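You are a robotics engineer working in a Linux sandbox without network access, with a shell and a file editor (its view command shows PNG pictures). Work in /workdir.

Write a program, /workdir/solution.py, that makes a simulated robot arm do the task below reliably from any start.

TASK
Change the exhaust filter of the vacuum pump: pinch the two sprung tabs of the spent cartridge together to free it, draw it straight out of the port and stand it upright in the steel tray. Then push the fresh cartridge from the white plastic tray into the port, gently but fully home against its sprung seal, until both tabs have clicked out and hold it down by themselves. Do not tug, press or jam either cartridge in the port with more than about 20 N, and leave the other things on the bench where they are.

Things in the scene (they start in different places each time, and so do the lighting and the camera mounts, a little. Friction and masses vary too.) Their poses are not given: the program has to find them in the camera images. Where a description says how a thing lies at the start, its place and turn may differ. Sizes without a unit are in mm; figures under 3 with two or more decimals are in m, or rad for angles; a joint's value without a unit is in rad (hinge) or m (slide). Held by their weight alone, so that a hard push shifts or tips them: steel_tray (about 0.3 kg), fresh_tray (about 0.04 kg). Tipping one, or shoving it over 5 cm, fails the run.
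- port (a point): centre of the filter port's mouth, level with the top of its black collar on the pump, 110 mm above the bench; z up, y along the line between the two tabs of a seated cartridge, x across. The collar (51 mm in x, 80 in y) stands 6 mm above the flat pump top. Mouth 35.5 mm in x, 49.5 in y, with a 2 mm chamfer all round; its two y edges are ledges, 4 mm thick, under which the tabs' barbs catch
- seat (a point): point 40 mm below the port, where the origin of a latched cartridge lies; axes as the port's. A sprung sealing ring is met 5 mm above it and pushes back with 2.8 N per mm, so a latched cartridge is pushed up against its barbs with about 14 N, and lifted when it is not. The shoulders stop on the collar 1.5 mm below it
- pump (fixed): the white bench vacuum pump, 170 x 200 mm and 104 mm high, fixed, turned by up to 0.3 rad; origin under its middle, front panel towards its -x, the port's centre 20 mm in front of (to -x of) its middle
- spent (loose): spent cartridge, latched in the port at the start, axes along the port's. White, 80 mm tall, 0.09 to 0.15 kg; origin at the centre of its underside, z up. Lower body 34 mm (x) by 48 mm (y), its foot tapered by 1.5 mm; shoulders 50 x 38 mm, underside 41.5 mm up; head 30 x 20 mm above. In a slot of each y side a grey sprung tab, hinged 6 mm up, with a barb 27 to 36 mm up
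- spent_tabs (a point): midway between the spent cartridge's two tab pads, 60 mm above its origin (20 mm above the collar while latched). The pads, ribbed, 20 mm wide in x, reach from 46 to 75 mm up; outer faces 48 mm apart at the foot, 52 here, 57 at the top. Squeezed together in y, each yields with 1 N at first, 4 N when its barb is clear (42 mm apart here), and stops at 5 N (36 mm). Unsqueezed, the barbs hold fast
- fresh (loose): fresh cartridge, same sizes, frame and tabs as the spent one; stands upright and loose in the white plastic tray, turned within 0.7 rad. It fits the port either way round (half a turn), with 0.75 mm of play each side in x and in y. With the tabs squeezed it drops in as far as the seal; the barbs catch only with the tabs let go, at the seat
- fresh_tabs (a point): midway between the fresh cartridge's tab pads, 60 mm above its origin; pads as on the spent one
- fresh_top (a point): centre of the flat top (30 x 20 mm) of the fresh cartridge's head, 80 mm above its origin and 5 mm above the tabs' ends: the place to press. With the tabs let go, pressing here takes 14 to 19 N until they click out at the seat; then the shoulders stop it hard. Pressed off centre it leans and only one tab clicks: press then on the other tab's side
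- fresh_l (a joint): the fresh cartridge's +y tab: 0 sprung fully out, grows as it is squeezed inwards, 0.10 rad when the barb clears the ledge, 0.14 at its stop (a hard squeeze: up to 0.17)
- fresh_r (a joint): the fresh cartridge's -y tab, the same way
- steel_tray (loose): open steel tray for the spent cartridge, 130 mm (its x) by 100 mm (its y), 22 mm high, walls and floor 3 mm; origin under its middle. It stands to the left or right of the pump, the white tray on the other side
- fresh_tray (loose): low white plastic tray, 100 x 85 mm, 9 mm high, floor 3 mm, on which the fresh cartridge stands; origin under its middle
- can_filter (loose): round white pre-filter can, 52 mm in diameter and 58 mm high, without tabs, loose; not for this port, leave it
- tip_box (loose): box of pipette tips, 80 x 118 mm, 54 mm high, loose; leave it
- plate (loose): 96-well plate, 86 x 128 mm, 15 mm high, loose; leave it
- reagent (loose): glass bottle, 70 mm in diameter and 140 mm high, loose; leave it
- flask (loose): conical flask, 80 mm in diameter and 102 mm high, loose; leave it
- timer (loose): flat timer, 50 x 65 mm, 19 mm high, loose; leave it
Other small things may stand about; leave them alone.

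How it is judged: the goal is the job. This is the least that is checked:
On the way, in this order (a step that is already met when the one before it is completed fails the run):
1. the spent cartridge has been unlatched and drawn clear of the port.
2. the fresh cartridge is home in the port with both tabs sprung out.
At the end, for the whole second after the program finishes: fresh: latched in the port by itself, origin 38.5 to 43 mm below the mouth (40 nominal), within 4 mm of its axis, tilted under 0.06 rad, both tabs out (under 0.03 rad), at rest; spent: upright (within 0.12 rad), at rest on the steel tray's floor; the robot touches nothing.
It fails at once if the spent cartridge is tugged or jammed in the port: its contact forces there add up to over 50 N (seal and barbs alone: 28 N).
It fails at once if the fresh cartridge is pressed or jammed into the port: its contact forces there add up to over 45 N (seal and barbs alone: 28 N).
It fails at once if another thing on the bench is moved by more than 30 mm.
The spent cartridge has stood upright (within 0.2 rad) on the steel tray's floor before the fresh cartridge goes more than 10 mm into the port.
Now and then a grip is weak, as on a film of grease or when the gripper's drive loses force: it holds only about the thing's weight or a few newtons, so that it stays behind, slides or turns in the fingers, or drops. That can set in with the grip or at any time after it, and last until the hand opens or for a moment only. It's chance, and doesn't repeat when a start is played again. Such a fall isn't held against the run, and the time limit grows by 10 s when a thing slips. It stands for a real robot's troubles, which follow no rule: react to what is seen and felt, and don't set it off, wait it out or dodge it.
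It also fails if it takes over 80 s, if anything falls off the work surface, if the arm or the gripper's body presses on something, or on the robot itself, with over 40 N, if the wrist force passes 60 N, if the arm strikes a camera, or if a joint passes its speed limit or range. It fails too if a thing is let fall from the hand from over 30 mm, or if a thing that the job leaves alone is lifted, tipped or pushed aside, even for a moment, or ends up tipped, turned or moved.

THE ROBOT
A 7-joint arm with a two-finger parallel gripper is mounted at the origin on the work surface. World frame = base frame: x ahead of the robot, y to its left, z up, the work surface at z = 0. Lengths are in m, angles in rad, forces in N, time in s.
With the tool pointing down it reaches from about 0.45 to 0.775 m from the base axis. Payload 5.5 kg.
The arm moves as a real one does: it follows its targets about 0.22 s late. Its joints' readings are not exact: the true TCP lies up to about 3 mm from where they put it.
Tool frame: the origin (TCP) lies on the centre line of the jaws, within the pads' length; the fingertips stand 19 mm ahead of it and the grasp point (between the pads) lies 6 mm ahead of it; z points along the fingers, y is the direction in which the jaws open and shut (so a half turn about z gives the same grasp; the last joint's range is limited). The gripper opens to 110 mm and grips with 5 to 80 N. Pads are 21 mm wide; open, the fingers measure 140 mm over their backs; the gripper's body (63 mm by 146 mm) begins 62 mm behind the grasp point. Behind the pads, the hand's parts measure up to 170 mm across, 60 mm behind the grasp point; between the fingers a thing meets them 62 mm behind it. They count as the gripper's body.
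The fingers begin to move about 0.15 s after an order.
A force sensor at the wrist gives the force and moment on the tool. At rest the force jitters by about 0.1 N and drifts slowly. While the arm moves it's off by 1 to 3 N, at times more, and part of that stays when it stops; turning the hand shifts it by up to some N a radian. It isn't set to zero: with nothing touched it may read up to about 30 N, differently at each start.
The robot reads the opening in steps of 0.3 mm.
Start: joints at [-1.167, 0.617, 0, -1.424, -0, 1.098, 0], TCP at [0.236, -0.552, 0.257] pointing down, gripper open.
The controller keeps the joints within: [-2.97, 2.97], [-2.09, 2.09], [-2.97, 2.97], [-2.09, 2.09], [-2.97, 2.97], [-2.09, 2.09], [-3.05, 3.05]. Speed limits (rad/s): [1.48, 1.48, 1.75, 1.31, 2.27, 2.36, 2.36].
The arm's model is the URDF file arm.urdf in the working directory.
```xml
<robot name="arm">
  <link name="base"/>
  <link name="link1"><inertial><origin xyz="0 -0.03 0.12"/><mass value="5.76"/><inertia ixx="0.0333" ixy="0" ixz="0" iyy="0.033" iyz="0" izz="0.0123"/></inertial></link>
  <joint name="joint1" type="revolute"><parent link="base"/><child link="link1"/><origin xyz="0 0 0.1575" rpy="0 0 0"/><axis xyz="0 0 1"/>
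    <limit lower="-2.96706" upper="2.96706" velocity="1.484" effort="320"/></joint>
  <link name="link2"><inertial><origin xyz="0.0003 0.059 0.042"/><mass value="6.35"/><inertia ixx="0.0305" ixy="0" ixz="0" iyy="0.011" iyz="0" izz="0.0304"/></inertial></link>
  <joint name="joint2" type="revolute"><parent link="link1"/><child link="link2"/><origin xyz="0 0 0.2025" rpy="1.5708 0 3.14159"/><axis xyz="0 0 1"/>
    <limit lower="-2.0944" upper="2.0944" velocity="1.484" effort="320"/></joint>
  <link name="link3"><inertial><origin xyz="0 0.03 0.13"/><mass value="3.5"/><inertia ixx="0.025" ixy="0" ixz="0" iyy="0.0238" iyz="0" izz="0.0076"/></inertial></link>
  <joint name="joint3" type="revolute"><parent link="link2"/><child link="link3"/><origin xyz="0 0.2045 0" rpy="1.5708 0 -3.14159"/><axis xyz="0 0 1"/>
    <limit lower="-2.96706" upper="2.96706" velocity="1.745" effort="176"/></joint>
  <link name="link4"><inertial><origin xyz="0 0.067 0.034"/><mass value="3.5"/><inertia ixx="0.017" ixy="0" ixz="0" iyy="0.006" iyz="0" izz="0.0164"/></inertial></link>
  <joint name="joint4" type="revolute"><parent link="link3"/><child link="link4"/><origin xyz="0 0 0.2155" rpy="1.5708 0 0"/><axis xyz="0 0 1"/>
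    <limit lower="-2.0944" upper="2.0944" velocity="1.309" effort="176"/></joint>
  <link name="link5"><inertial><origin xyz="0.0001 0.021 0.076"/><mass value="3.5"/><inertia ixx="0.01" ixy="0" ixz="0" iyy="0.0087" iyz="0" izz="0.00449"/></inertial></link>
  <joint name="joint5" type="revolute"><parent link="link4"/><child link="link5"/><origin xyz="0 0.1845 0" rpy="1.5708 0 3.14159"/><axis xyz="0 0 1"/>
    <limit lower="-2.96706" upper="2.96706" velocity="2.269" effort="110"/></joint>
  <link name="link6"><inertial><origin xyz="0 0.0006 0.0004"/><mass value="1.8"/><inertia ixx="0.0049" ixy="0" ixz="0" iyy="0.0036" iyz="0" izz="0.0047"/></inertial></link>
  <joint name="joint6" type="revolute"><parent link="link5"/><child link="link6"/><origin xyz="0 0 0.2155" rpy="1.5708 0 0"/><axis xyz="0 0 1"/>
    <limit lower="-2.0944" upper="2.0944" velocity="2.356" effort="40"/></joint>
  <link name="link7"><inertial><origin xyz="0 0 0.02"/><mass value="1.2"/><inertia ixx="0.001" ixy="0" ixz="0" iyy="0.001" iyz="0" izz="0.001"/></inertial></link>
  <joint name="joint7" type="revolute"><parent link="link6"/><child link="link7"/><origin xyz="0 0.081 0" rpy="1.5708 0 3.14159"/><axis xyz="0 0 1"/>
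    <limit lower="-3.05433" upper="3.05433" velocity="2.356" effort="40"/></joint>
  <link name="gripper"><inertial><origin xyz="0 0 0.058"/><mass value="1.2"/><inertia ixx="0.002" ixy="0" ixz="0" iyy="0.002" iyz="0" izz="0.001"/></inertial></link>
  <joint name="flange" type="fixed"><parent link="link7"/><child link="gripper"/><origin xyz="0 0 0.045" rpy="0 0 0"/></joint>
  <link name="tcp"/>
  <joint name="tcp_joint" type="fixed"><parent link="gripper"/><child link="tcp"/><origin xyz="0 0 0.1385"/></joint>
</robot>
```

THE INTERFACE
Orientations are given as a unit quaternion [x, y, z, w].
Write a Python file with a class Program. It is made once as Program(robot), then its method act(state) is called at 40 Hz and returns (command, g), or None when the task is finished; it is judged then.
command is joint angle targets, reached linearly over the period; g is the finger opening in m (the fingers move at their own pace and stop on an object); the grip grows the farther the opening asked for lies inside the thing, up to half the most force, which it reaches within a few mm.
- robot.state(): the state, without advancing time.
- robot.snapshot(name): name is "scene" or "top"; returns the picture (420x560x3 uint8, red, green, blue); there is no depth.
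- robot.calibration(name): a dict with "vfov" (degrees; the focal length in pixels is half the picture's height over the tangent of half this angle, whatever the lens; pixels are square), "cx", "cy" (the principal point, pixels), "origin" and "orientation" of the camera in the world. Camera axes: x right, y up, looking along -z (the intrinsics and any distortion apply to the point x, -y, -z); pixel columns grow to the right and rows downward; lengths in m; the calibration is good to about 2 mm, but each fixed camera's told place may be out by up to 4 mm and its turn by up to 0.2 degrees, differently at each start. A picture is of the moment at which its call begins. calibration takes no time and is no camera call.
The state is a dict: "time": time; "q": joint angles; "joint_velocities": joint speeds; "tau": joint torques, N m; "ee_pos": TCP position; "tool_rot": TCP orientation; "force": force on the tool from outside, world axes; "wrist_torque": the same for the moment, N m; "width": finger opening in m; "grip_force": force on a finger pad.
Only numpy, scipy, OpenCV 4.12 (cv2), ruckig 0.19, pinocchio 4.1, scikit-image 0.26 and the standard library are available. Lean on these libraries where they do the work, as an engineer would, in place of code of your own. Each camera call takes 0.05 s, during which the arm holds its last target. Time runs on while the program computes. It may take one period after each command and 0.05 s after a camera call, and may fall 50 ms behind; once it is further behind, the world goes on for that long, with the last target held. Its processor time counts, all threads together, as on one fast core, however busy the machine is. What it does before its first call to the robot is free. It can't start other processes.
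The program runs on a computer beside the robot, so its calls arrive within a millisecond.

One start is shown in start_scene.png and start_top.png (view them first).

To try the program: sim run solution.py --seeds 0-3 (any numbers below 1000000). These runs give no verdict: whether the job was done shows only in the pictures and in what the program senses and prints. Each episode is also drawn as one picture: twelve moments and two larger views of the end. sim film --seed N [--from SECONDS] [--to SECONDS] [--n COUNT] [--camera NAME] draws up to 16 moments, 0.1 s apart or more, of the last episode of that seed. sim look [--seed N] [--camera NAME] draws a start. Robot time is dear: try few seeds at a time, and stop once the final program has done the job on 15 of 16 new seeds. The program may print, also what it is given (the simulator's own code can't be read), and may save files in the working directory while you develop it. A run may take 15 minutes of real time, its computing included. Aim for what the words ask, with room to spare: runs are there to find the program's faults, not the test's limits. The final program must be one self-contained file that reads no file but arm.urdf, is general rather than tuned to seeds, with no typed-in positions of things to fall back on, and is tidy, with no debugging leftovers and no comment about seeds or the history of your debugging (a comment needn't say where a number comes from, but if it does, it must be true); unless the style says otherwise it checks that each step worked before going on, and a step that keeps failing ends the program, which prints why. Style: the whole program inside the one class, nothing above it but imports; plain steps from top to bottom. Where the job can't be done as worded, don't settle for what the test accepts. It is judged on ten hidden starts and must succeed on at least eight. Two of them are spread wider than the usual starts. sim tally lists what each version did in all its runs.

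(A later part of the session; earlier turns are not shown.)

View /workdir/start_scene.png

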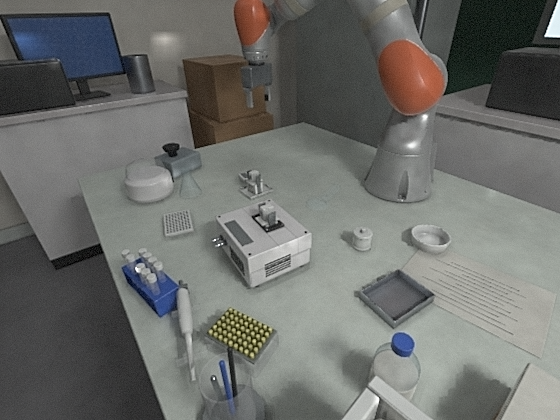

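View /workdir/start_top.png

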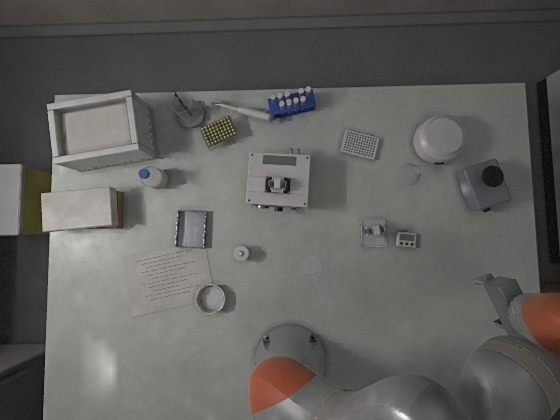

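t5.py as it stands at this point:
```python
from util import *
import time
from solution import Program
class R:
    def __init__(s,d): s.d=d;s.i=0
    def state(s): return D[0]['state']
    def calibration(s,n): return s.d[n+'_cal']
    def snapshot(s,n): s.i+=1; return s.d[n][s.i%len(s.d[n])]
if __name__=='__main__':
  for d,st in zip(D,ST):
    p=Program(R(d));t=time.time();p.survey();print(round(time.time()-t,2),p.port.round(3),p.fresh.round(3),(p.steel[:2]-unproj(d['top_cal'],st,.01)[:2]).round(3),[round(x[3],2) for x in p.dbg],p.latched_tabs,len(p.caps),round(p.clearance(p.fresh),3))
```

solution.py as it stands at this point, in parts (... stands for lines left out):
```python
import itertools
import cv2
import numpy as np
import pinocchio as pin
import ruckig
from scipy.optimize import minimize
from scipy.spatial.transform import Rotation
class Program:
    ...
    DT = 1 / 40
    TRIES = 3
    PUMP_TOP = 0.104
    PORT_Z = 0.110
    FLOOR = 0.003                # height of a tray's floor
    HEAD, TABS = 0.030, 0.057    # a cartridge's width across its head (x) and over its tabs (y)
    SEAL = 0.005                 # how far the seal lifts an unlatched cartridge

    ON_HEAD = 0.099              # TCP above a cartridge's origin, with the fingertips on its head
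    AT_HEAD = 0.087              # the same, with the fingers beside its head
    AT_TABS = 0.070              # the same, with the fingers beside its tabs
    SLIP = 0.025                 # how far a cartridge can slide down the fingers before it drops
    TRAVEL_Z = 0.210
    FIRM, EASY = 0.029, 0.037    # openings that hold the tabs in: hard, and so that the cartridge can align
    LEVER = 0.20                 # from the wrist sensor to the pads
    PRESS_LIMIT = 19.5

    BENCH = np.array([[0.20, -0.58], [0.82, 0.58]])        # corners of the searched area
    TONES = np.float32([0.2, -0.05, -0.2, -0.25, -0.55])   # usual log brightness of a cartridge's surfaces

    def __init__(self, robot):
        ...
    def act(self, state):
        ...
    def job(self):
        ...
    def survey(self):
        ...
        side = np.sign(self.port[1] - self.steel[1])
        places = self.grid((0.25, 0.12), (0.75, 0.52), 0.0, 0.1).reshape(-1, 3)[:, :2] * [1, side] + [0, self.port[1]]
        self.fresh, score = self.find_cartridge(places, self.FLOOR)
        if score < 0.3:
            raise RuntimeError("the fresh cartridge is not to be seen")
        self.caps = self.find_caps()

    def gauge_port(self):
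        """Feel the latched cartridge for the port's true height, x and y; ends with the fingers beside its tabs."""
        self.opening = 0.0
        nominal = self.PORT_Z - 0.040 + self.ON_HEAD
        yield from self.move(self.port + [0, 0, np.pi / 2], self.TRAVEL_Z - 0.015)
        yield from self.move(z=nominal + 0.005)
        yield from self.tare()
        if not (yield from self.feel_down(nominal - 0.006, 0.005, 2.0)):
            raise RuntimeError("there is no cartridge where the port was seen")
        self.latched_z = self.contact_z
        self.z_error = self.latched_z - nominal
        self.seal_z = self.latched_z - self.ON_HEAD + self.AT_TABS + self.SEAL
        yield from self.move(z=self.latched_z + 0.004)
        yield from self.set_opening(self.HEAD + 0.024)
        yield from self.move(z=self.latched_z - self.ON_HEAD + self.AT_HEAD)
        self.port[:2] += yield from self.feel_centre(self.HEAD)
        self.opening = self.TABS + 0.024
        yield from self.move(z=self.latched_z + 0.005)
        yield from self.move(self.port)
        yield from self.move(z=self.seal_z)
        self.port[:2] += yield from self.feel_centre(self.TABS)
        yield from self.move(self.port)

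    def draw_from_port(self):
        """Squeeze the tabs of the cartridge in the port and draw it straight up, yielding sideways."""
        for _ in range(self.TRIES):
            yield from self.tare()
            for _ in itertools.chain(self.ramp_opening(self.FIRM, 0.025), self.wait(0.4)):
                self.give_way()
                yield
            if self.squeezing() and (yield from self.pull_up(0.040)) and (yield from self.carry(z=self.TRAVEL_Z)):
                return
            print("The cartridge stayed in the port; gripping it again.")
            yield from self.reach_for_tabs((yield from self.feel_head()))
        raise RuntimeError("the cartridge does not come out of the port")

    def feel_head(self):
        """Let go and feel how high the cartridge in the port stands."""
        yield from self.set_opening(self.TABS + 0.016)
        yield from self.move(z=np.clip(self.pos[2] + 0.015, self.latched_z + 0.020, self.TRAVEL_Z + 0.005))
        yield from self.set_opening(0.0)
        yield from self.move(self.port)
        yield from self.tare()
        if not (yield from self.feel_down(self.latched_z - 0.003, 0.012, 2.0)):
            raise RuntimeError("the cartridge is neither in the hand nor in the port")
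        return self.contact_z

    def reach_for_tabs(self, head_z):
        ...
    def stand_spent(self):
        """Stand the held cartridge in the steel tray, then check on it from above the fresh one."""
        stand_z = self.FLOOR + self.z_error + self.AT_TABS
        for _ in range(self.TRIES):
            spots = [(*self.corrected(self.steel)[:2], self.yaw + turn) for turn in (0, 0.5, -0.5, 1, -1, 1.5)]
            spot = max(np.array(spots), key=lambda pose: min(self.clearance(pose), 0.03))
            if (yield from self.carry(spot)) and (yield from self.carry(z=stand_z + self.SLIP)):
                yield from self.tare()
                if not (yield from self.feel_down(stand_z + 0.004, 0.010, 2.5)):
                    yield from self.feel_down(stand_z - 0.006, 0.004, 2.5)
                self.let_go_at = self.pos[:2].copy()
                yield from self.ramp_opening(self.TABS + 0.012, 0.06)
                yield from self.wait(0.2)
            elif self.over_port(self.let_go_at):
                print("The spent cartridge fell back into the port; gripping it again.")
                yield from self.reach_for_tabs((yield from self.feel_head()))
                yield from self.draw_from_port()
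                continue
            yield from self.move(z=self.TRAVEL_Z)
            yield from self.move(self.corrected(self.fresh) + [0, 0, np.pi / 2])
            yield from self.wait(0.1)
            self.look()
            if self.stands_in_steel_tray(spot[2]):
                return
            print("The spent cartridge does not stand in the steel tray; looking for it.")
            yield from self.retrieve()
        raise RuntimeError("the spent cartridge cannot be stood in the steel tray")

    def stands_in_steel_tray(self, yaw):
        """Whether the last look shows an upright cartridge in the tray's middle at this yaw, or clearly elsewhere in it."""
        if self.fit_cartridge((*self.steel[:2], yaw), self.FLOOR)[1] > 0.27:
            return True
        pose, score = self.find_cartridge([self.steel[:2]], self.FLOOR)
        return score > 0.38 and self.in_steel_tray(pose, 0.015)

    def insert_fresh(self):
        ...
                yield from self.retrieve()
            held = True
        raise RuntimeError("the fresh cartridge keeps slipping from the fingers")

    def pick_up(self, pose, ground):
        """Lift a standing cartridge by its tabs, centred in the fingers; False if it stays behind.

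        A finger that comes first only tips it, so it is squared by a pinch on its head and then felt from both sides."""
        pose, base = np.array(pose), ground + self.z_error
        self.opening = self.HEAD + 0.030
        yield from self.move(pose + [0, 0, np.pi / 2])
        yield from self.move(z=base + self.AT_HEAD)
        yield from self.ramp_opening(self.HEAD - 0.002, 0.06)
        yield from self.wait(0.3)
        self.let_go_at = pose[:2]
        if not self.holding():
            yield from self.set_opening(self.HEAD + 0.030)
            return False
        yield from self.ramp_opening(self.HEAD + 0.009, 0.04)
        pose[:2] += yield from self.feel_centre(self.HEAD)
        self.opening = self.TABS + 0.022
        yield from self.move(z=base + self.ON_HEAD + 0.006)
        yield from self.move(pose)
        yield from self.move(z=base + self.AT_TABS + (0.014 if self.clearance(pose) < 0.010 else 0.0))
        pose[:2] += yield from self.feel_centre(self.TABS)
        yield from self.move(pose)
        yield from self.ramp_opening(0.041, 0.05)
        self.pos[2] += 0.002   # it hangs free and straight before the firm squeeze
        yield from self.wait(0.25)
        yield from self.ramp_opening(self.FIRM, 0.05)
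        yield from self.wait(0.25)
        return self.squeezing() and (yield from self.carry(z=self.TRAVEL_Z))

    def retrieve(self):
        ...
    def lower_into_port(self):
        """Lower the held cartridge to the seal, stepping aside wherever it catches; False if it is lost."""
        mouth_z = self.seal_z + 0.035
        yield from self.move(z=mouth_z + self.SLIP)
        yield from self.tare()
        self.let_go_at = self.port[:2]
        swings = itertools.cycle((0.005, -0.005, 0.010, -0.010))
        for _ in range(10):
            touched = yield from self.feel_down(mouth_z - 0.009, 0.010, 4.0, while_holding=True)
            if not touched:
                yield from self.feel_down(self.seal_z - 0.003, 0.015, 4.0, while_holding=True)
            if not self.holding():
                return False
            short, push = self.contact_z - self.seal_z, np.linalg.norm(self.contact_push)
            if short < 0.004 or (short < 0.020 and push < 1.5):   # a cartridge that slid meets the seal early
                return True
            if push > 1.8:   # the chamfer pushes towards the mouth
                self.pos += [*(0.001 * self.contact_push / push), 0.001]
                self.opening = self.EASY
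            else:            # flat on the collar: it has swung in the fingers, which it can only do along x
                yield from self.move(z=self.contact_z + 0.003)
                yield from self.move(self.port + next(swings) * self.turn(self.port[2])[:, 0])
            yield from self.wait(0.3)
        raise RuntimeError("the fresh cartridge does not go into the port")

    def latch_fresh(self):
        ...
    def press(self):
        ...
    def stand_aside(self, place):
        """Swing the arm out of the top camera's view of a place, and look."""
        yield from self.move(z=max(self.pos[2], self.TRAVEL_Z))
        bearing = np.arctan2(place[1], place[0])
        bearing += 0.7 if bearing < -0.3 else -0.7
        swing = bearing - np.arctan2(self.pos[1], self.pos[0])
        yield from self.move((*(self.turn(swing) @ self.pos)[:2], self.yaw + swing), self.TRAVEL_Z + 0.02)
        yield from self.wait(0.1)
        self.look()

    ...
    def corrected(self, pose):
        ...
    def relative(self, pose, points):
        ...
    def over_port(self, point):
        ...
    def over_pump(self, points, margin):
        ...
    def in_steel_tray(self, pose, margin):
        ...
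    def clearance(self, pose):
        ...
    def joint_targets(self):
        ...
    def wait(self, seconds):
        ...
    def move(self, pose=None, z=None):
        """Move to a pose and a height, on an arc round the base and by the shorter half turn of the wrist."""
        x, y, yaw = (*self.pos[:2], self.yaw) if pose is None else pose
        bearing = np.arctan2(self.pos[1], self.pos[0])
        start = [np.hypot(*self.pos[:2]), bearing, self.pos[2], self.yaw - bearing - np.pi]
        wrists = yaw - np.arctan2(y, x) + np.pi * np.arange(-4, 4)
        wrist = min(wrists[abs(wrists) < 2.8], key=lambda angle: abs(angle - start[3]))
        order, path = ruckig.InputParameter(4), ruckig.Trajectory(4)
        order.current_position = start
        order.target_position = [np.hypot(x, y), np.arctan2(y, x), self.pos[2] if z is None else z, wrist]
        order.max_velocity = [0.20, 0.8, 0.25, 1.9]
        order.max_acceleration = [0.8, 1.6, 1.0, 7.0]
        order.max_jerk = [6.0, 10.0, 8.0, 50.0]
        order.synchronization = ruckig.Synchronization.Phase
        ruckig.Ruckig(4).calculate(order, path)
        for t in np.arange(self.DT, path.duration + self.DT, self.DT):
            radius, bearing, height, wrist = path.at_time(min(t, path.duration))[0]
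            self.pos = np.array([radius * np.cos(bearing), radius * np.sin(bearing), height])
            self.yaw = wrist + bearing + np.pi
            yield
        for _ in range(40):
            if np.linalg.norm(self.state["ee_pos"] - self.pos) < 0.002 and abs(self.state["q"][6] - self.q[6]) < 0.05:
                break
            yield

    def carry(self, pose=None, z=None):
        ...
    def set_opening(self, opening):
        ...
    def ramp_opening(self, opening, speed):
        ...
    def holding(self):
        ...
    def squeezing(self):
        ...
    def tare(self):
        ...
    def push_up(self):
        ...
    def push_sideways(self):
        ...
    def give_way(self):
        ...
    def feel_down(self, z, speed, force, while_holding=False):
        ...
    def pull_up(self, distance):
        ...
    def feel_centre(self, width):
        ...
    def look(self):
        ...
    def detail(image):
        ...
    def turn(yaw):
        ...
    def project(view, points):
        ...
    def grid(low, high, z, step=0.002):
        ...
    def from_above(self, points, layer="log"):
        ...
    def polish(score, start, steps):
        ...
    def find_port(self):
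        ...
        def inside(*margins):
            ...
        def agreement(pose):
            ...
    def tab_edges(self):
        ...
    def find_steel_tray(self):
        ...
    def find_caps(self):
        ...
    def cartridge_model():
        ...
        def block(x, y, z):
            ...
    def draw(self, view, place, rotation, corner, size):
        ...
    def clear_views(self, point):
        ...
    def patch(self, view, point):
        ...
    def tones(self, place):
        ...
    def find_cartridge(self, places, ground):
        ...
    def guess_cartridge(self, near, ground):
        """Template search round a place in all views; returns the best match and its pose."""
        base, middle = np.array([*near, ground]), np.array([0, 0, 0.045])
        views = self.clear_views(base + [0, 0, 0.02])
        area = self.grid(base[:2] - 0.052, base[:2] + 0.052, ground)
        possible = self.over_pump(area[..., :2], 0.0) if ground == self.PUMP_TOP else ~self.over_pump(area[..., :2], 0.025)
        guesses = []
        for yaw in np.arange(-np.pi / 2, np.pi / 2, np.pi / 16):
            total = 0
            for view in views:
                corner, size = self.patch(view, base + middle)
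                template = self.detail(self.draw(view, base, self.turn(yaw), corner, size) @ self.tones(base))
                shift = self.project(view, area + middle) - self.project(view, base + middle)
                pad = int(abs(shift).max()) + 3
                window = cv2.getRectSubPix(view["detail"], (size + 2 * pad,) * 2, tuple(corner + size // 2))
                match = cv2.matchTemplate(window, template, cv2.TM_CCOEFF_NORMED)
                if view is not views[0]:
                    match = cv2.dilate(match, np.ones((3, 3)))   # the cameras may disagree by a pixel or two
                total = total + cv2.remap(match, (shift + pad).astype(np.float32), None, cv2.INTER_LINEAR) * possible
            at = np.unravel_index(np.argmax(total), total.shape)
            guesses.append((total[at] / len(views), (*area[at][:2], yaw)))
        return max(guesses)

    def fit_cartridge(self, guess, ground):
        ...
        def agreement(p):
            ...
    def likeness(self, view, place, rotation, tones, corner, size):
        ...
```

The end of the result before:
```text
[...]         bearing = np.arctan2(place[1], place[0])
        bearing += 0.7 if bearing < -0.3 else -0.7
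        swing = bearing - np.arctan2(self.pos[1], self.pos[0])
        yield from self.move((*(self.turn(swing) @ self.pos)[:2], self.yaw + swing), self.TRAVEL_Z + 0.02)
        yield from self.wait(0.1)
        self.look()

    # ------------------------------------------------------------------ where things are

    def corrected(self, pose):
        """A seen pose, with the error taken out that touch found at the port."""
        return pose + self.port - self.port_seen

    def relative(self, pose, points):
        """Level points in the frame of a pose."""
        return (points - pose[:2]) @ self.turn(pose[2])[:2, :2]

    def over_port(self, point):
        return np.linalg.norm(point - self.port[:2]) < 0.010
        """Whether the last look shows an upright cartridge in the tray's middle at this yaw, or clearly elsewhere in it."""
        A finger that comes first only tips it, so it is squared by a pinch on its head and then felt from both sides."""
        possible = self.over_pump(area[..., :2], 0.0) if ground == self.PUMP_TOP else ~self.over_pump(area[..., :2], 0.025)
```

```bash
cd /workdir; python - <<'E'
s=open('solution.py').read()
def rep(a,b,n=1):
    global s
    assert s.count(a)==n,a
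    s=s.replace(a,b)
rep('[1] > 0.27:','[1] > 0.33:')
rep("Whether the last look shows an upright cartridge in the tray's middle at this yaw, or clearly elsewhere in it.","Whether the last look shows a cartridge upright in the tray: in its middle at this yaw, or elsewhere.")
rep("A finger that comes first only tips it, so it is squared by a pinch on its head and then felt from both sides.\"\"\"","One finger alone tips it rather than sliding it, so a pinch on its head squares its yaw,\n        and its centre is then felt in x and in y.\"\"\"")
rep('''        possible = self.over_pump(area[..., :2], 0.0) if ground == self.PUMP_TOP else ~self.over_pump(area[..., :2], 0.025)
''','''        spots = area[..., :2]
        possible = self.over_pump(spots, 0.0) if ground == self.PUMP_TOP else ~self.over_pump(spots, 0.025)
''')
rep('[0.20, 0.8, 0.25, 1.9]','[0.14, 0.8, 0.25, 1.9]   # radius, bearing, height, wrist')
open('solution.py','w').write(s)
E
cat > t10.py <<'E'
from t5 import *
p=Program(R(D[0]));lim=np.array([1.48,1.48,1.75,1.31,2.27,2.36,2.36]);Q=[]
for pose,z in [((.6,0,1.5),.21),((.66,.406,0),.21),(None,.074),(None,.21),((.6,0,1.5),.21),((.3,-.32,0),.21),(None,.074),(None,.21),((.66,.406,0),.21),((.6,0,0),.23)]:
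    for _ in p.move(pose,z): Q.append(p.joint_targets())
Q=np.array(Q);print((abs(np.diff(Q,axis=0)).max(0)*40/lim).round(2),abs(Q).max(0).round(2))
E
python t10.py; sim run solution.py --seeds 100-107 | grep -v -e printed | sed 's/(forces.*limit)//'
```

```text
[0.54 0.37 0.   0.71 0.   0.26 0.44] [1.17 1.27 0.   2.01 0.   1.41 2.59]
seed 100: ran (58.39 s, 1.94 s of it while the program computed)
  peaks : {'wrist_N': 15.51, 'joint_speed': 0.79}
    Done: the fresh cartridge is latched and the spent one stands in the steel tray.
seed 101: ran (57.93 s, 1.8 s of it while the program computed)
  peaks : {'wrist_N': 15.5, 'joint_speed': 0.79}
    Done: the fresh cartridge is latched and the spent one stands in the steel tray.
seed 102: ran (57.44 s, 1.14 s of it while the program computed)
  peaks : {'wrist_N': 15.57, 'joint_speed': 0.8}
    Done: the fresh cartridge is latched and the spent one stands in the steel tray.
seed 103: ran (57.88 s, 1.43 s of it while the program computed)
  peaks : {'wrist_N': 15.22, 'joint_speed': 0.79}
    Done: the fresh cartridge is latched and the spent one stands in the steel tray.
seed 104: ran (57.84 s, 1.49 s of it while the program computed)
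  peaks : {'wrist_N': 15.5, 'joint_speed': 0.8}
    Done: the fresh cartridge is latched and the spent one stands in the steel tray.
seed 105: ran (57.77 s, 1.14 s of it while the program computed)
  peaks : {'wrist_N': 15.53, 'joint_speed': 0.79}
    Done: the fresh cartridge is latched and the spent one stands in the steel tray.
seed 106: ran (57.8 s, 1.6 s of it while the program computed)
  peaks : {'wrist_N': 15.03, 'joint_speed': 0.8}
    Done: the fresh cartridge is latched and the spent one stands in the steel tray.
seed 107: ran (58.74 s, 1.52 s of it while the program computed)
  peaks : {'wrist_N': 15.35, 'joint_speed': 0.79}
    Done: the fresh cartridge is latched and the spent one stands in the steel tray.
seed 100 drawn, picture: /workdir/pics/film_57_100.png
seed 101 drawn, picture: /workdir/pics/film_57_101.png
seed 102 drawn, picture: /workdir/pics/film_57_102.png
seed 103 drawn, picture: /workdir/pics/film_57_103.png
seed 104 drawn, picture: /workdir/pics/film_57_104.png
seed 105 drawn, picture: /workdir/pics/film_57_105.png
seed 106 drawn, picture: /workdir/pics/film_57_106.png
seed 107 drawn, picture: /workdir/pics/film_57_107.png
8 run
```

```bash
cd /workdir; sim run solution.py --seeds 108-115 | grep -v -e printed -e drawn | sed 's/(forces.*limit)//'; sim tally | tail -4; python -c "
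import cv2,glob,numpy as np
o=[]
for s in range(100,116):
    i=cv2.imread(glob.glob('pics/film_*_%d.png'%s)[0])[675:,600:][140:400,180:500].copy();i=cv2.resize(i,None,fx=1.5,fy=1.5,interpolation=cv2.INTER_CUBIC);cv2.putText(i,str(s),(5,20),0,.7,(0,255,255),2);o.append(i)
cv2.imwrite('a.png',np.vstack([np.hstack(o[k:k+4]) for k in range(0,16,4)]))"
```

View /workdir/a.png

```text
seed 108: ran (58.12 s, 1.42 s of it while the program computed)
  peaks : {'wrist_N': 15.44, 'joint_speed': 0.79}
    Done: the fresh cartridge is latched and the spent one stands in the steel tray.
seed 109: ran (57.97 s, 1.52 s of it while the program computed)
  peaks : {'wrist_N': 15.35, 'joint_speed': 0.8}
    Done: the fresh cartridge is latched and the spent one stands in the steel tray.
seed 110: ran (65.03 s, 1.77 s of it while the program computed)
  peaks : {'wrist_N': 18.82, 'joint_speed': 0.8}
    Done: the fresh cartridge is latched and the spent one stands in the steel tray.
seed 111: ran (58.06 s, 1.78 s of it while the program computed)
  peaks : {'wrist_N': 15.3, 'joint_speed': 0.79}
    Done: the fresh cartridge is latched and the spent one stands in the steel tray.
seed 112: ran (57.74 s, 1.62 s of it while the program computed)
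  peaks : {'wrist_N': 15.28, 'joint_speed': 0.79}
    Done: the fresh cartridge is latched and the spent one stands in the steel tray.
seed 113: ran (57.83 s, 1.38 s of it while the program computed)
  peaks : {'wrist_N': 15.32, 'joint_speed': 0.8}
    Done: the fresh cartridge is latched and the spent one stands in the steel tray.
seed 114: ran (57.47 s, 1.44 s of it while the program computed)
  peaks : {'wrist_N': 15.37, 'joint_speed': 0.8}
    Done: the fresh cartridge is latched and the spent one stands in the steel tray.
seed 115: ran (57.65 s, 1.35 s of it while the program computed)
  peaks : {'wrist_N': 15.44, 'joint_speed': 0.79}
    Done: the fresh cartridge is latched and the spent one stands in the steel tray.
8 run
version 7, inj.py: 3 runs, on seeds 0,4-5; peak wrist force 16 N, highest fall 29 mm, largest shift of a thing to be left alone 0 mm
version 8, inj.py: 3 runs, on seeds 0-2; peak wrist force 16 N, highest fall 0 mm, largest shift of a thing to be left alone 0 mm
version 9, inj.py: 1 runs, on seeds 0; peak wrist force 16 N, highest fall 0 mm, largest shift of a thing to be left alone 0 mm
version 10, solution.py as it stands: 16 runs, on seeds 100-115; peak wrist force 19 N, highest fall 0 mm, largest shift of a thing to be left alone 56 mm
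```

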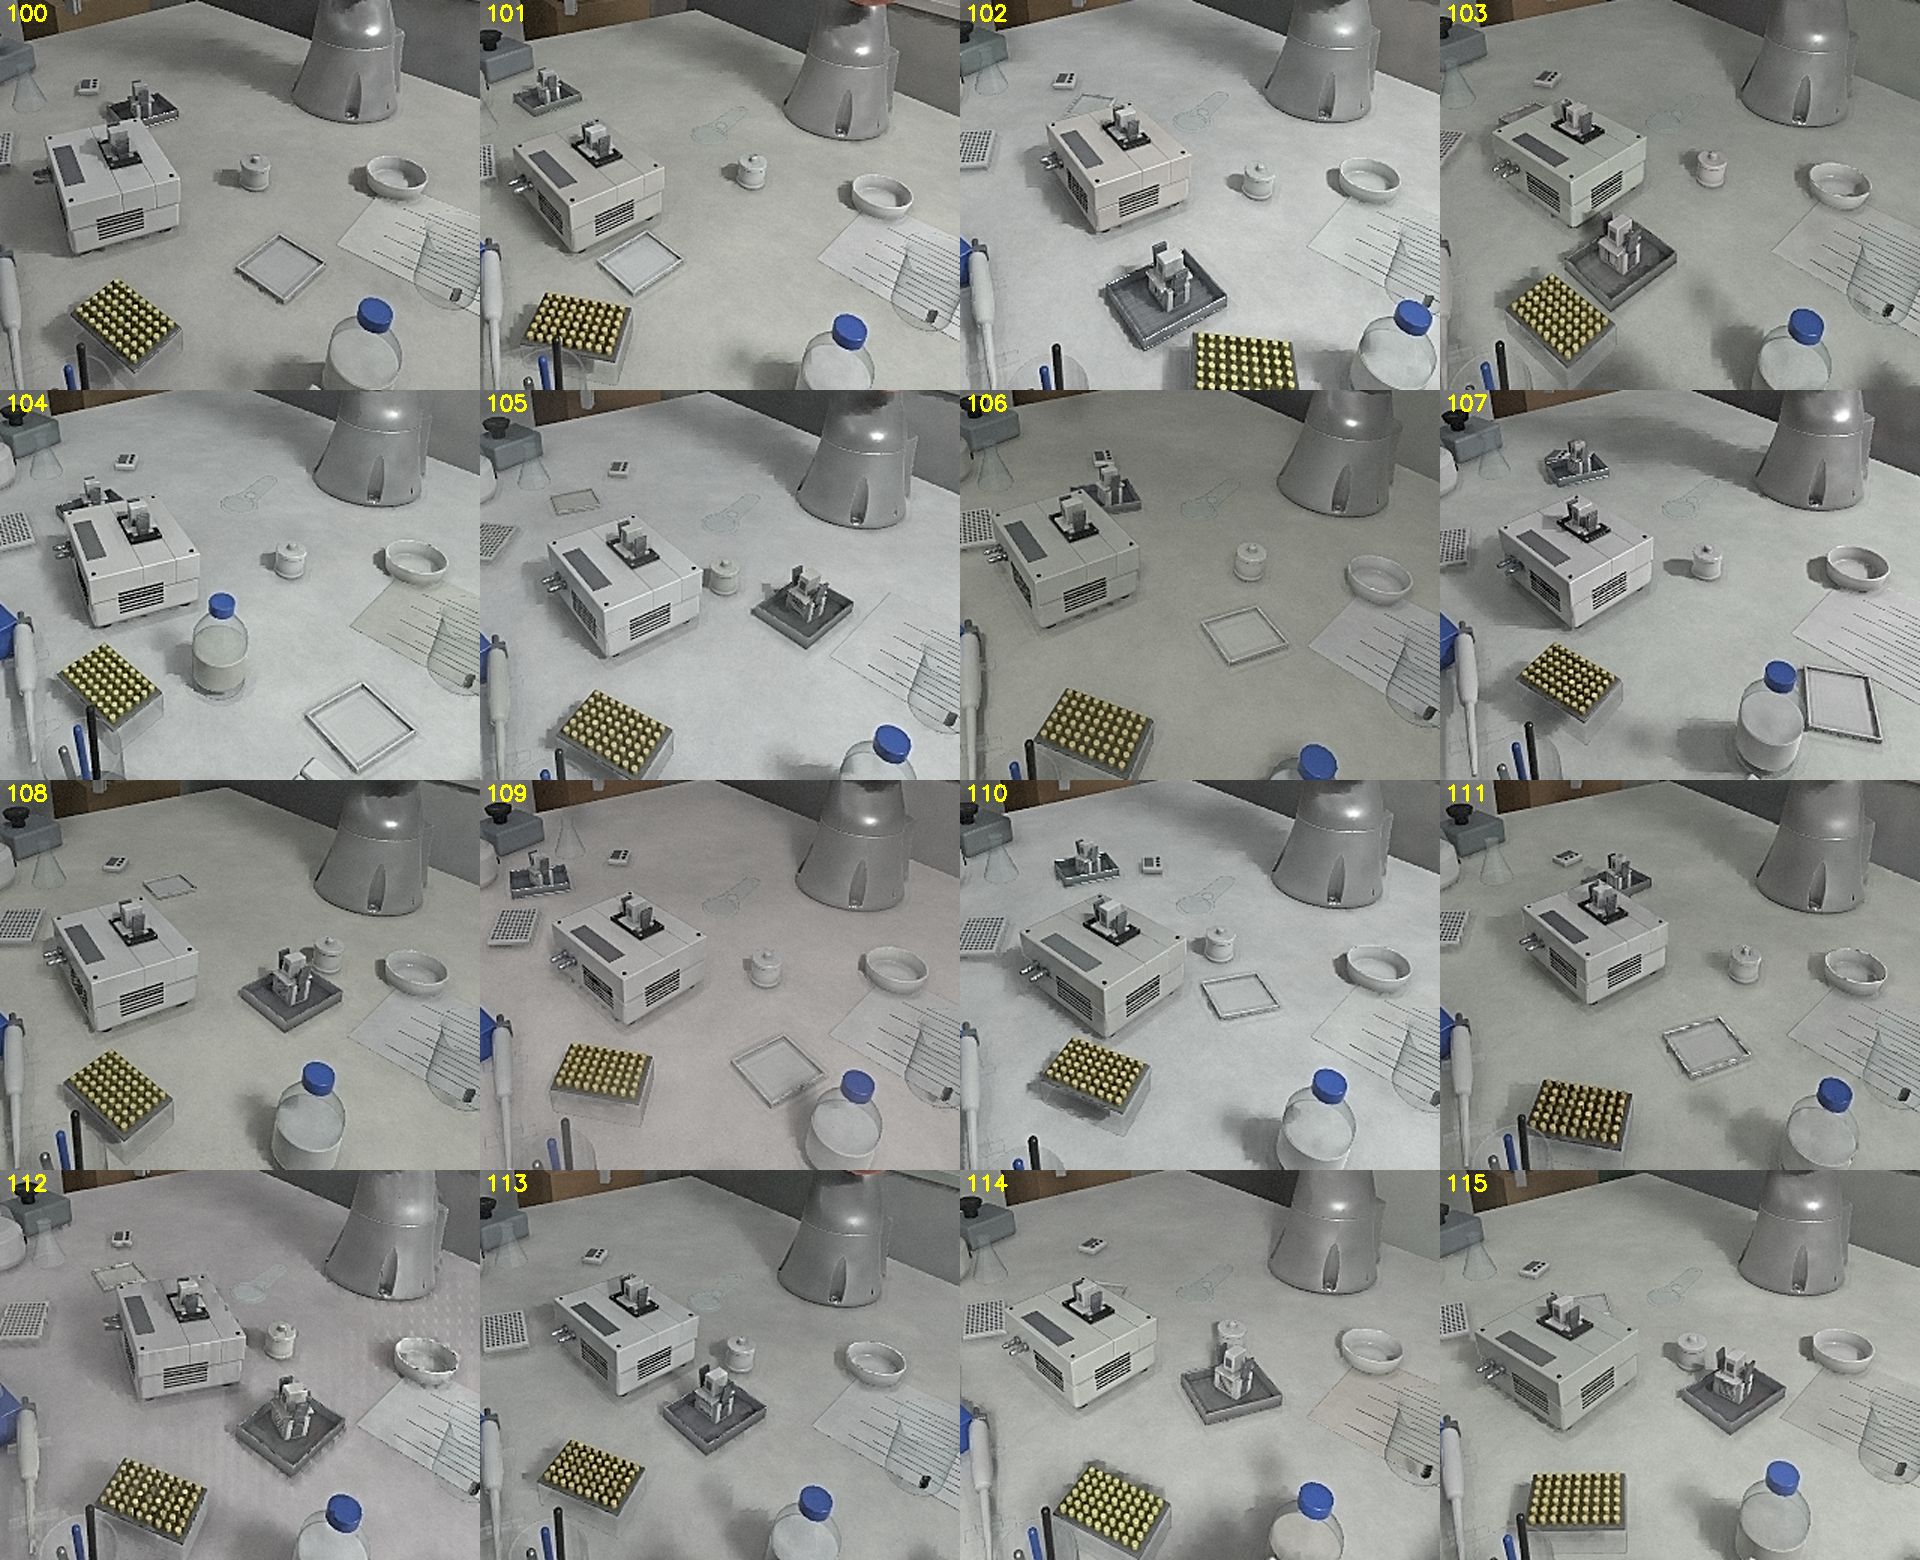

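```bash
cd /workdir; sim film --seed 104 --from 40 --to 45.5 --n 12 --camera scene; sim film --seed 110 --from 42 --to 60 --n 16 --camera scene; ls pics/*_104.png pics/part*
```

```text
picture: /workdir/pics/part_1_104.png
picture: /workdir/pics/part_2_110.png
pics/film_57_104.png
pics/part_0_0.png
pics/part_1_104.png
pics/part_1_104.png
pics/part_2_110.png
```

View /workdir/pics/part_1_104.png

View /workdir/pics/film_57_104.png

View /workdir/pics/part_2_110.png

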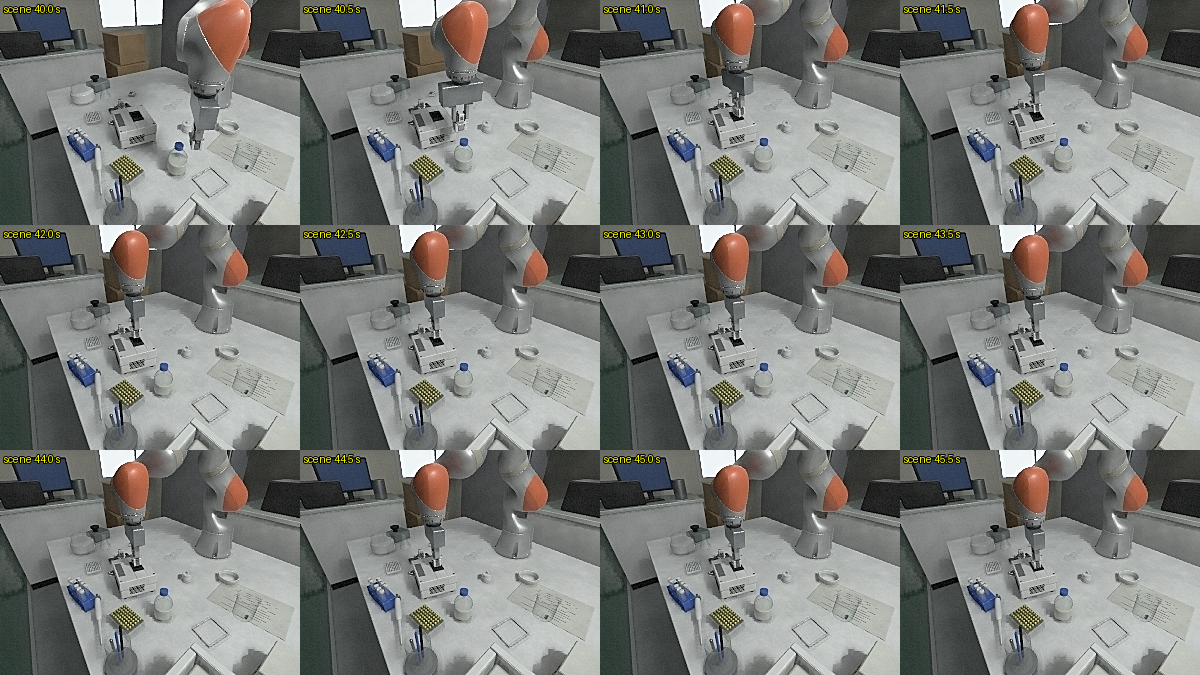

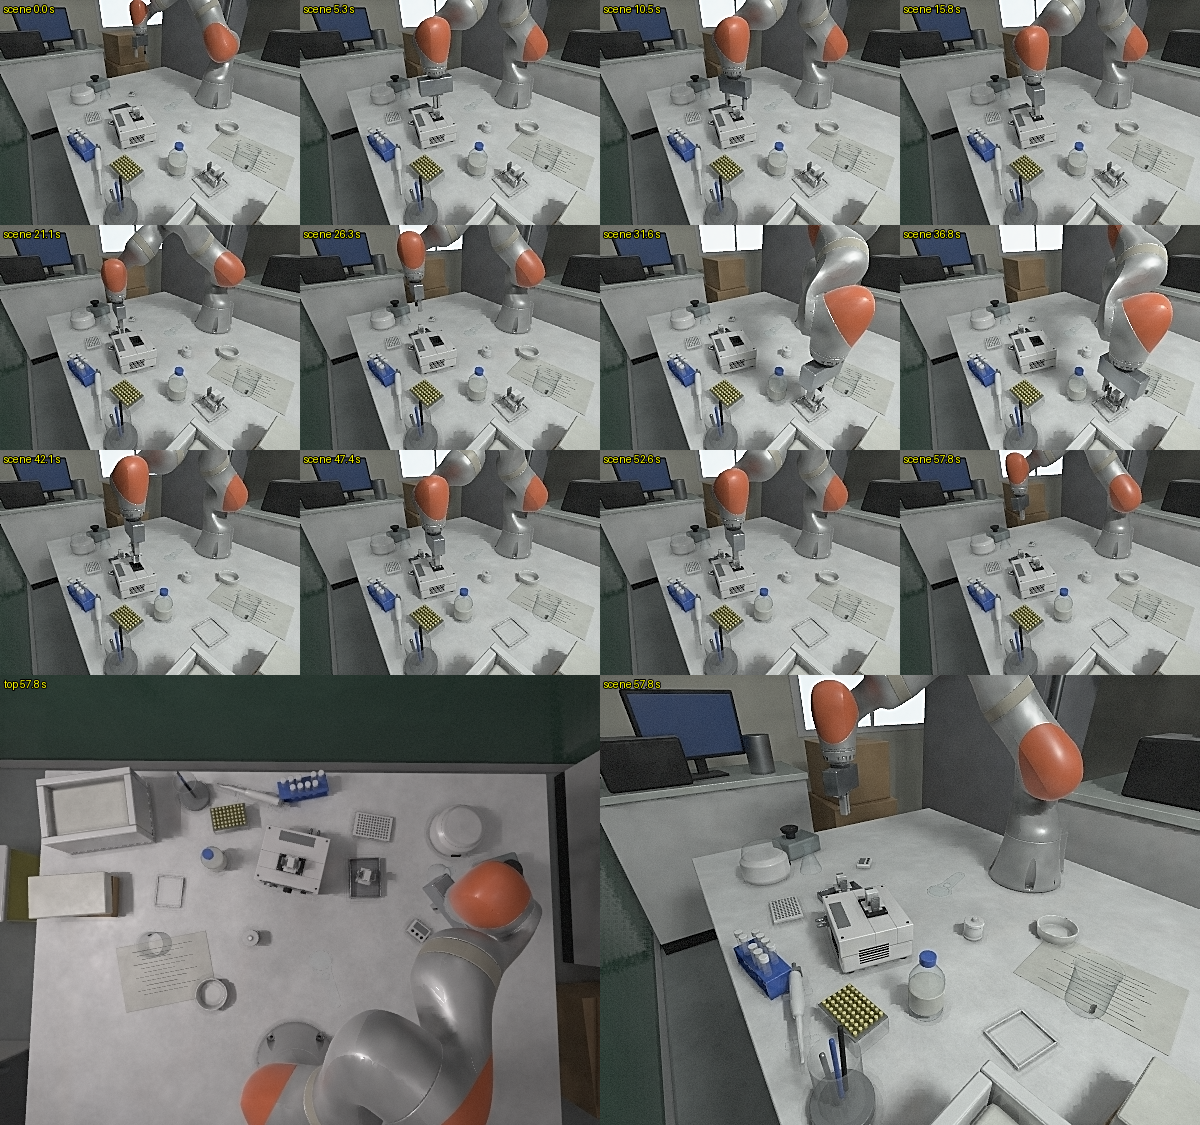

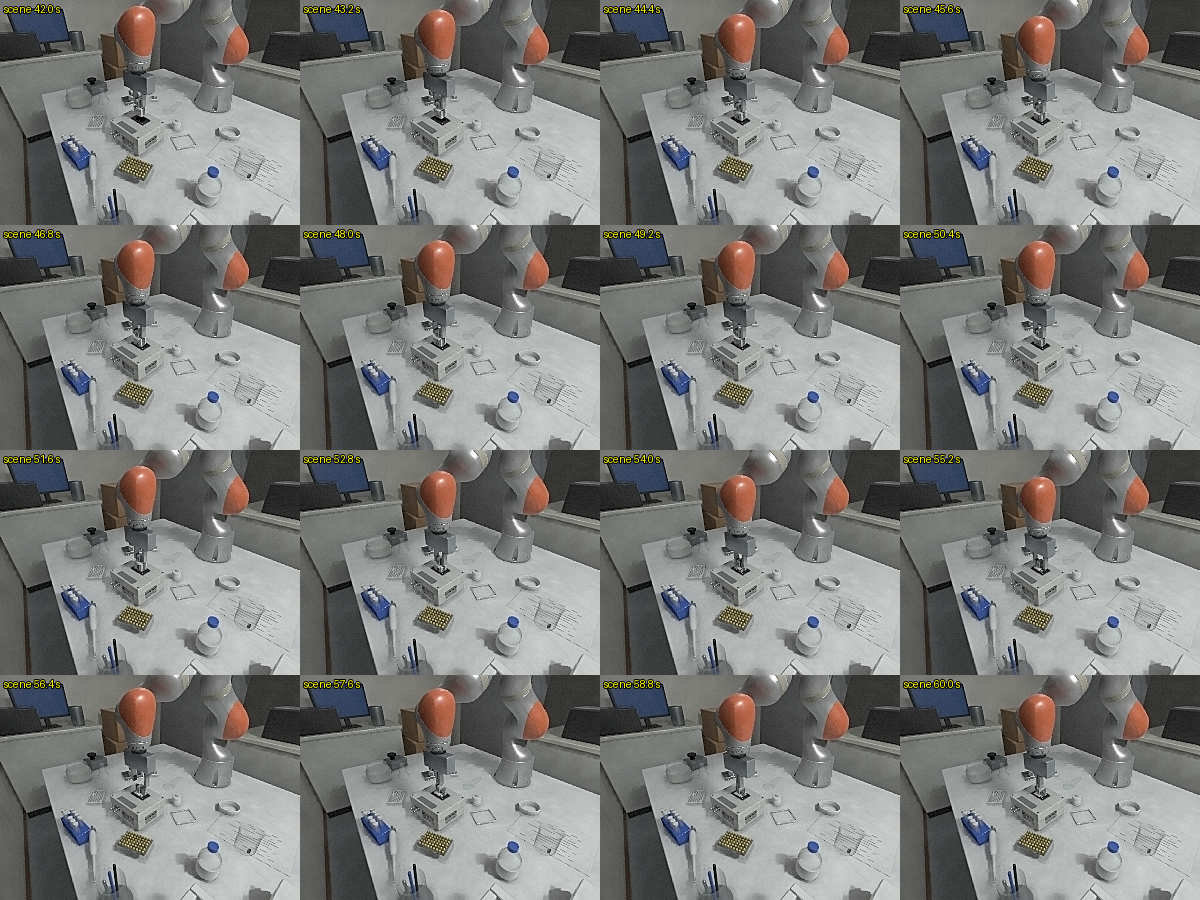

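```bash
cd /workdir; python - <<'E'
s=open('solution.py').read()
def rep(a,b,n=1):
    global s
    assert s.count(a)==n,a
    s=s.replace(a,b)
rep('    TRAVEL_Z = 0.210\n','    TRAVEL_Z = 0.243             # clears the 140 mm bottle even with a cartridge that has slid\n')
rep('self.TRAVEL_Z - 0.015)','nominal + 0.025)')
rep('self.TRAVEL_Z + 0.005))','self.latched_z + 0.046))')
rep(', self.TRAVEL_Z + 0.02)',')')
rep('z=max(self.pos[2], self.TRAVEL_Z)','z=self.TRAVEL_Z')
open('solution.py','w').write(s)
E
cat solution.py dev_tail.py > dev.py; sim run dev.py --seeds 104,110 | grep -v -e printed | sed 's/(forces.*limit)//'; sim tally | tail -2
```

```text
seed 104: ran (59.32 s, 1.59 s of it while the program computed)
  peaks : {'wrist_N': 15.47, 'joint_speed': 0.8}
    tabs [30. 29.]; cart [ 0.532  0.421 -0.028] 0.55; c [ 6.3 -1.4]; c [0.  0.1]; c [-0.  0.]; c [0.1 3.4]; ins -1.6 [-0.7  0.6] [0.  0.2]; tabs [29.5 29. ]; Done: the fresh cartridge is latched and the spent one stands in the steel tray.
    
    log 0.6110 mingrip [] port err [ 6.3 -1.4  0. ] z 0.6 fresh [ 0.532  0.421 -0.028] steel [ 0.584 -0.22  -0.   ] clear 0.043
seed 110: ran (63.31 s, 1.86 s of it while the program computed)
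  peaks : {'wrist_N': 15.68, 'joint_speed': 0.8}
    tabs [30.  28.5]; cart [ 0.428  0.172 -0.285] 0.53; c [10.3  2. ]; c [ 0.2 -1.2]; c [-0.4  0.1]; c [0.9 3.1]; ins 31.1 [2.6 0.8] [0. 0.]; ins 31.3 [-0.5 -0.1] [1.  0.3]; ins 34.1 [-3. -1.] [4.8 0.9]; ins 33.4 [-2.1 -0.4] [3.8 0.6]; ins 32.0 [-2.3 -0.8] [2.8 0.4]; ins -0.5 [-1.8  0.1] [1.7 0.2]; tabs [30.  28.5]; Done: the fresh cartridge is latched and the spent one stands in the steel tray.
    
    log 0.5735 mingrip [] port err [10.6  0.8  0. ] z 0.6 fresh [ 0.428  0.172 -0.285] steel [ 0.416 -0.346 -0.262] clear 0.189
seed 104 drawn, picture: /workdir/pics/film_67_104.png
seed 110 drawn, picture: /workdir/pics/film_67_110.png
2 run
version 11, dev.py: 2 runs, on seeds 104,110; peak wrist force 16 N, highest fall 0 mm, largest shift of a thing to be left alone 0 mm
The program as it stands hasn't run.
```

```bash
cd /workdir; python - <<'E'
s=open('solution.py').read()
def rep(a,b,n=1):
    global s
    assert s.count(a)==n,a
    s=s.replace(a,b)
def span(a,b,new):
    global s
    i=s.index(a);j=s.index(b,i);s=s[:i]+new+s[j:]
span('    def gauge_port','    def draw_from_port','''    def gauge_port(self):
        """Feel the latched cartridge for the port's true x, height and y; ends with the fingers beside its tabs."""
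        nominal = self.PORT_Z - 0.040 + self.ON_HEAD
        across = np.array([0, 0, np.pi / 2])
        self.opening = self.HEAD + 0.038
        yield from self.move(self.port + across, nominal + 0.025)
        yield from self.move(z=nominal - self.ON_HEAD + self.AT_HEAD)
        self.port[:2] += yield from self.feel_centre(self.HEAD)
        yield from self.move(self.port + across)

        yield from self.move(z=nominal + 0.006)
        yield from self.set_opening(0.0)
        yield from self.tare()
        if not (yield from self.feel_down(nominal - 0.006, 0.005, 2.0)):
            raise RuntimeError("the spent cartridge's head is not where it should be")
        self.latched_z = self.contact_z
        self.z_error = self.latched_z - nominal
        self.seal_z = self.latched_z - self.ON_HEAD + self.AT_TABS + self.SEAL

        yield from self.move(z=self.latched_z + 0.005)
        self.opening = self.TABS + 0.032
        yield from self.move(self.port)
        yield from self.move(z=self.seal_z)
        self.port[:2] += yield from self.feel_centre(self.TABS)
        yield from self.move(self.port)

''')
span('            if push > 1.8:','            yield from self.wait(0.3)\n        raise','''            if short > 0.0345 and push < 2.2:   # flat on the collar: it has swung in the fingers, along x
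                yield from self.move(z=self.contact_z + 0.003)
                yield from self.move(self.port + next(swings) * self.turn(self.port[2])[:, 0])
            else:                               # on the chamfer, which pushes it towards the mouth
                inwards = 0.5 * inwards + self.contact_push
                self.pos += [*(0.001 * inwards / np.linalg.norm(inwards)), 0.001]
                self.opening = self.EASY
''')
rep('''        swings = itertools.cycle((0.005, -0.005, 0.010, -0.010))
''','''        swings, inwards = itertools.cycle((0.005, -0.005, 0.010, -0.010)), np.zeros(2)
''')
open('solution.py','w').write(s)
E
cat solution.py dev_tail.py > dev.py; sim run dev.py --seeds 110,1 | grep -v -e printed | sed 's/(forces.*limit)//'; cat solution.py dev_tail.py inj_tail.py > inj.py; sim run inj.py --seeds 0 | grep -v -e printed | sed 's/(forces.*limit)//'
```

```text
seed 110: ran (56.09 s, 1.79 s of it while the program computed)
  peaks : {'wrist_N': 7.77, 'joint_speed': 0.8}
    tabs [30.  28.5]; cart [ 0.428  0.172 -0.285] 0.53; c [10.3  2. ]; c [ 0.2 -1.2]; c [-0.4  0.1]; c [0.9 3.1]; ins 31.3 [2.  0.6] [ 0. -0.]; ins 31.2 [-0.5 -0.3] [1.  0.3]; ins 31.7 [-2.4 -0.5] [1.9 0.4]; ins 31.4 [-0.3  0. ] [0.9 0.1]; ins 31.6 [1.9 0.6] [-0. -0.]; ins 31.4 [-0.3 -0. ] [0.9 0.4]; ins 31.6 [-2.2 -0.7] [1.6 1. ]; ins 31.4 [0.2 0.1] [0.6 0.7]; ins 31.6 [2.2 0.6] [-0.3  0.6]; ins 30.9 [ 0.7 -0.4] [0.7 0.9]; Stopped: the fresh cartridge does not go into the port.
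    
    log 0.5735 mingrip [] port err [10.6  0.8  0. ] z 0.6 fresh [ 0.428  0.172 -0.285] steel [ 0.416 -0.346 -0.262] clear 0.189
seed 1: ran (61.28 s, 1.57 s of it while the program computed)
  peaks : {'wrist_N': 15.44, 'joint_speed': 0.8}
    tabs [28.5 29. ]; cart [ 0.405 -0.377  0.018] 0.71; c [3.5 1. ]; c [ 2.1 -7.6]; c [-1.7 -0. ]; c [ 0.1 -3.6]; ins -1.2 [-0.4  0.1] [0.4 0. ]; tabs [28.5 29. ]; Done: the fresh cartridge is latched and the spent one stands in the steel tray.
    
    log 0.5792 mingrip [] port err [ 5.5 -6.6  0. ] z 0.6 fresh [ 0.405 -0.377  0.018] steel [ 0.566  0.344 -0.   ] clear 0.44
seed 1 drawn, picture: /workdir/pics/film_69_1.png
seed 110 drawn, picture: /workdir/pics/film_69_110.png
2 run
seed 0: ran (65.86 s, 1.68 s of it while the program computed)
  peaks : {'wrist_N': 15.71, 'joint_speed': 0.8}
    tabs [30.  28.5]; cart [ 0.479  0.376 -0.112] 0.51; c [-1.2  0.4]; c [-0.4 -1.2]; c [-1.   0.1]; c [0.2 1.7]; ins 35.2 [-1.5  0.1] [0. 0.]; ins 35.3 [-1.  -0.1] [ 4.8 -1.4]; ins -1.2 [-2.   0.8] [-5.7  1.6]; tabs [29.5 28.5]; Done: the fresh cartridge is latched and the spent one stands in the steel tray.
    
    log 0.5991 mingrip [] port err [-1.5 -0.8  0. ] z 0.6 fresh [ 0.479  0.376 -0.112] steel [ 0.41  -0.337 -0.349] clear 0.126
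seed 0 drawn, picture: /workdir/pics/film_70_0.png
1 run
```

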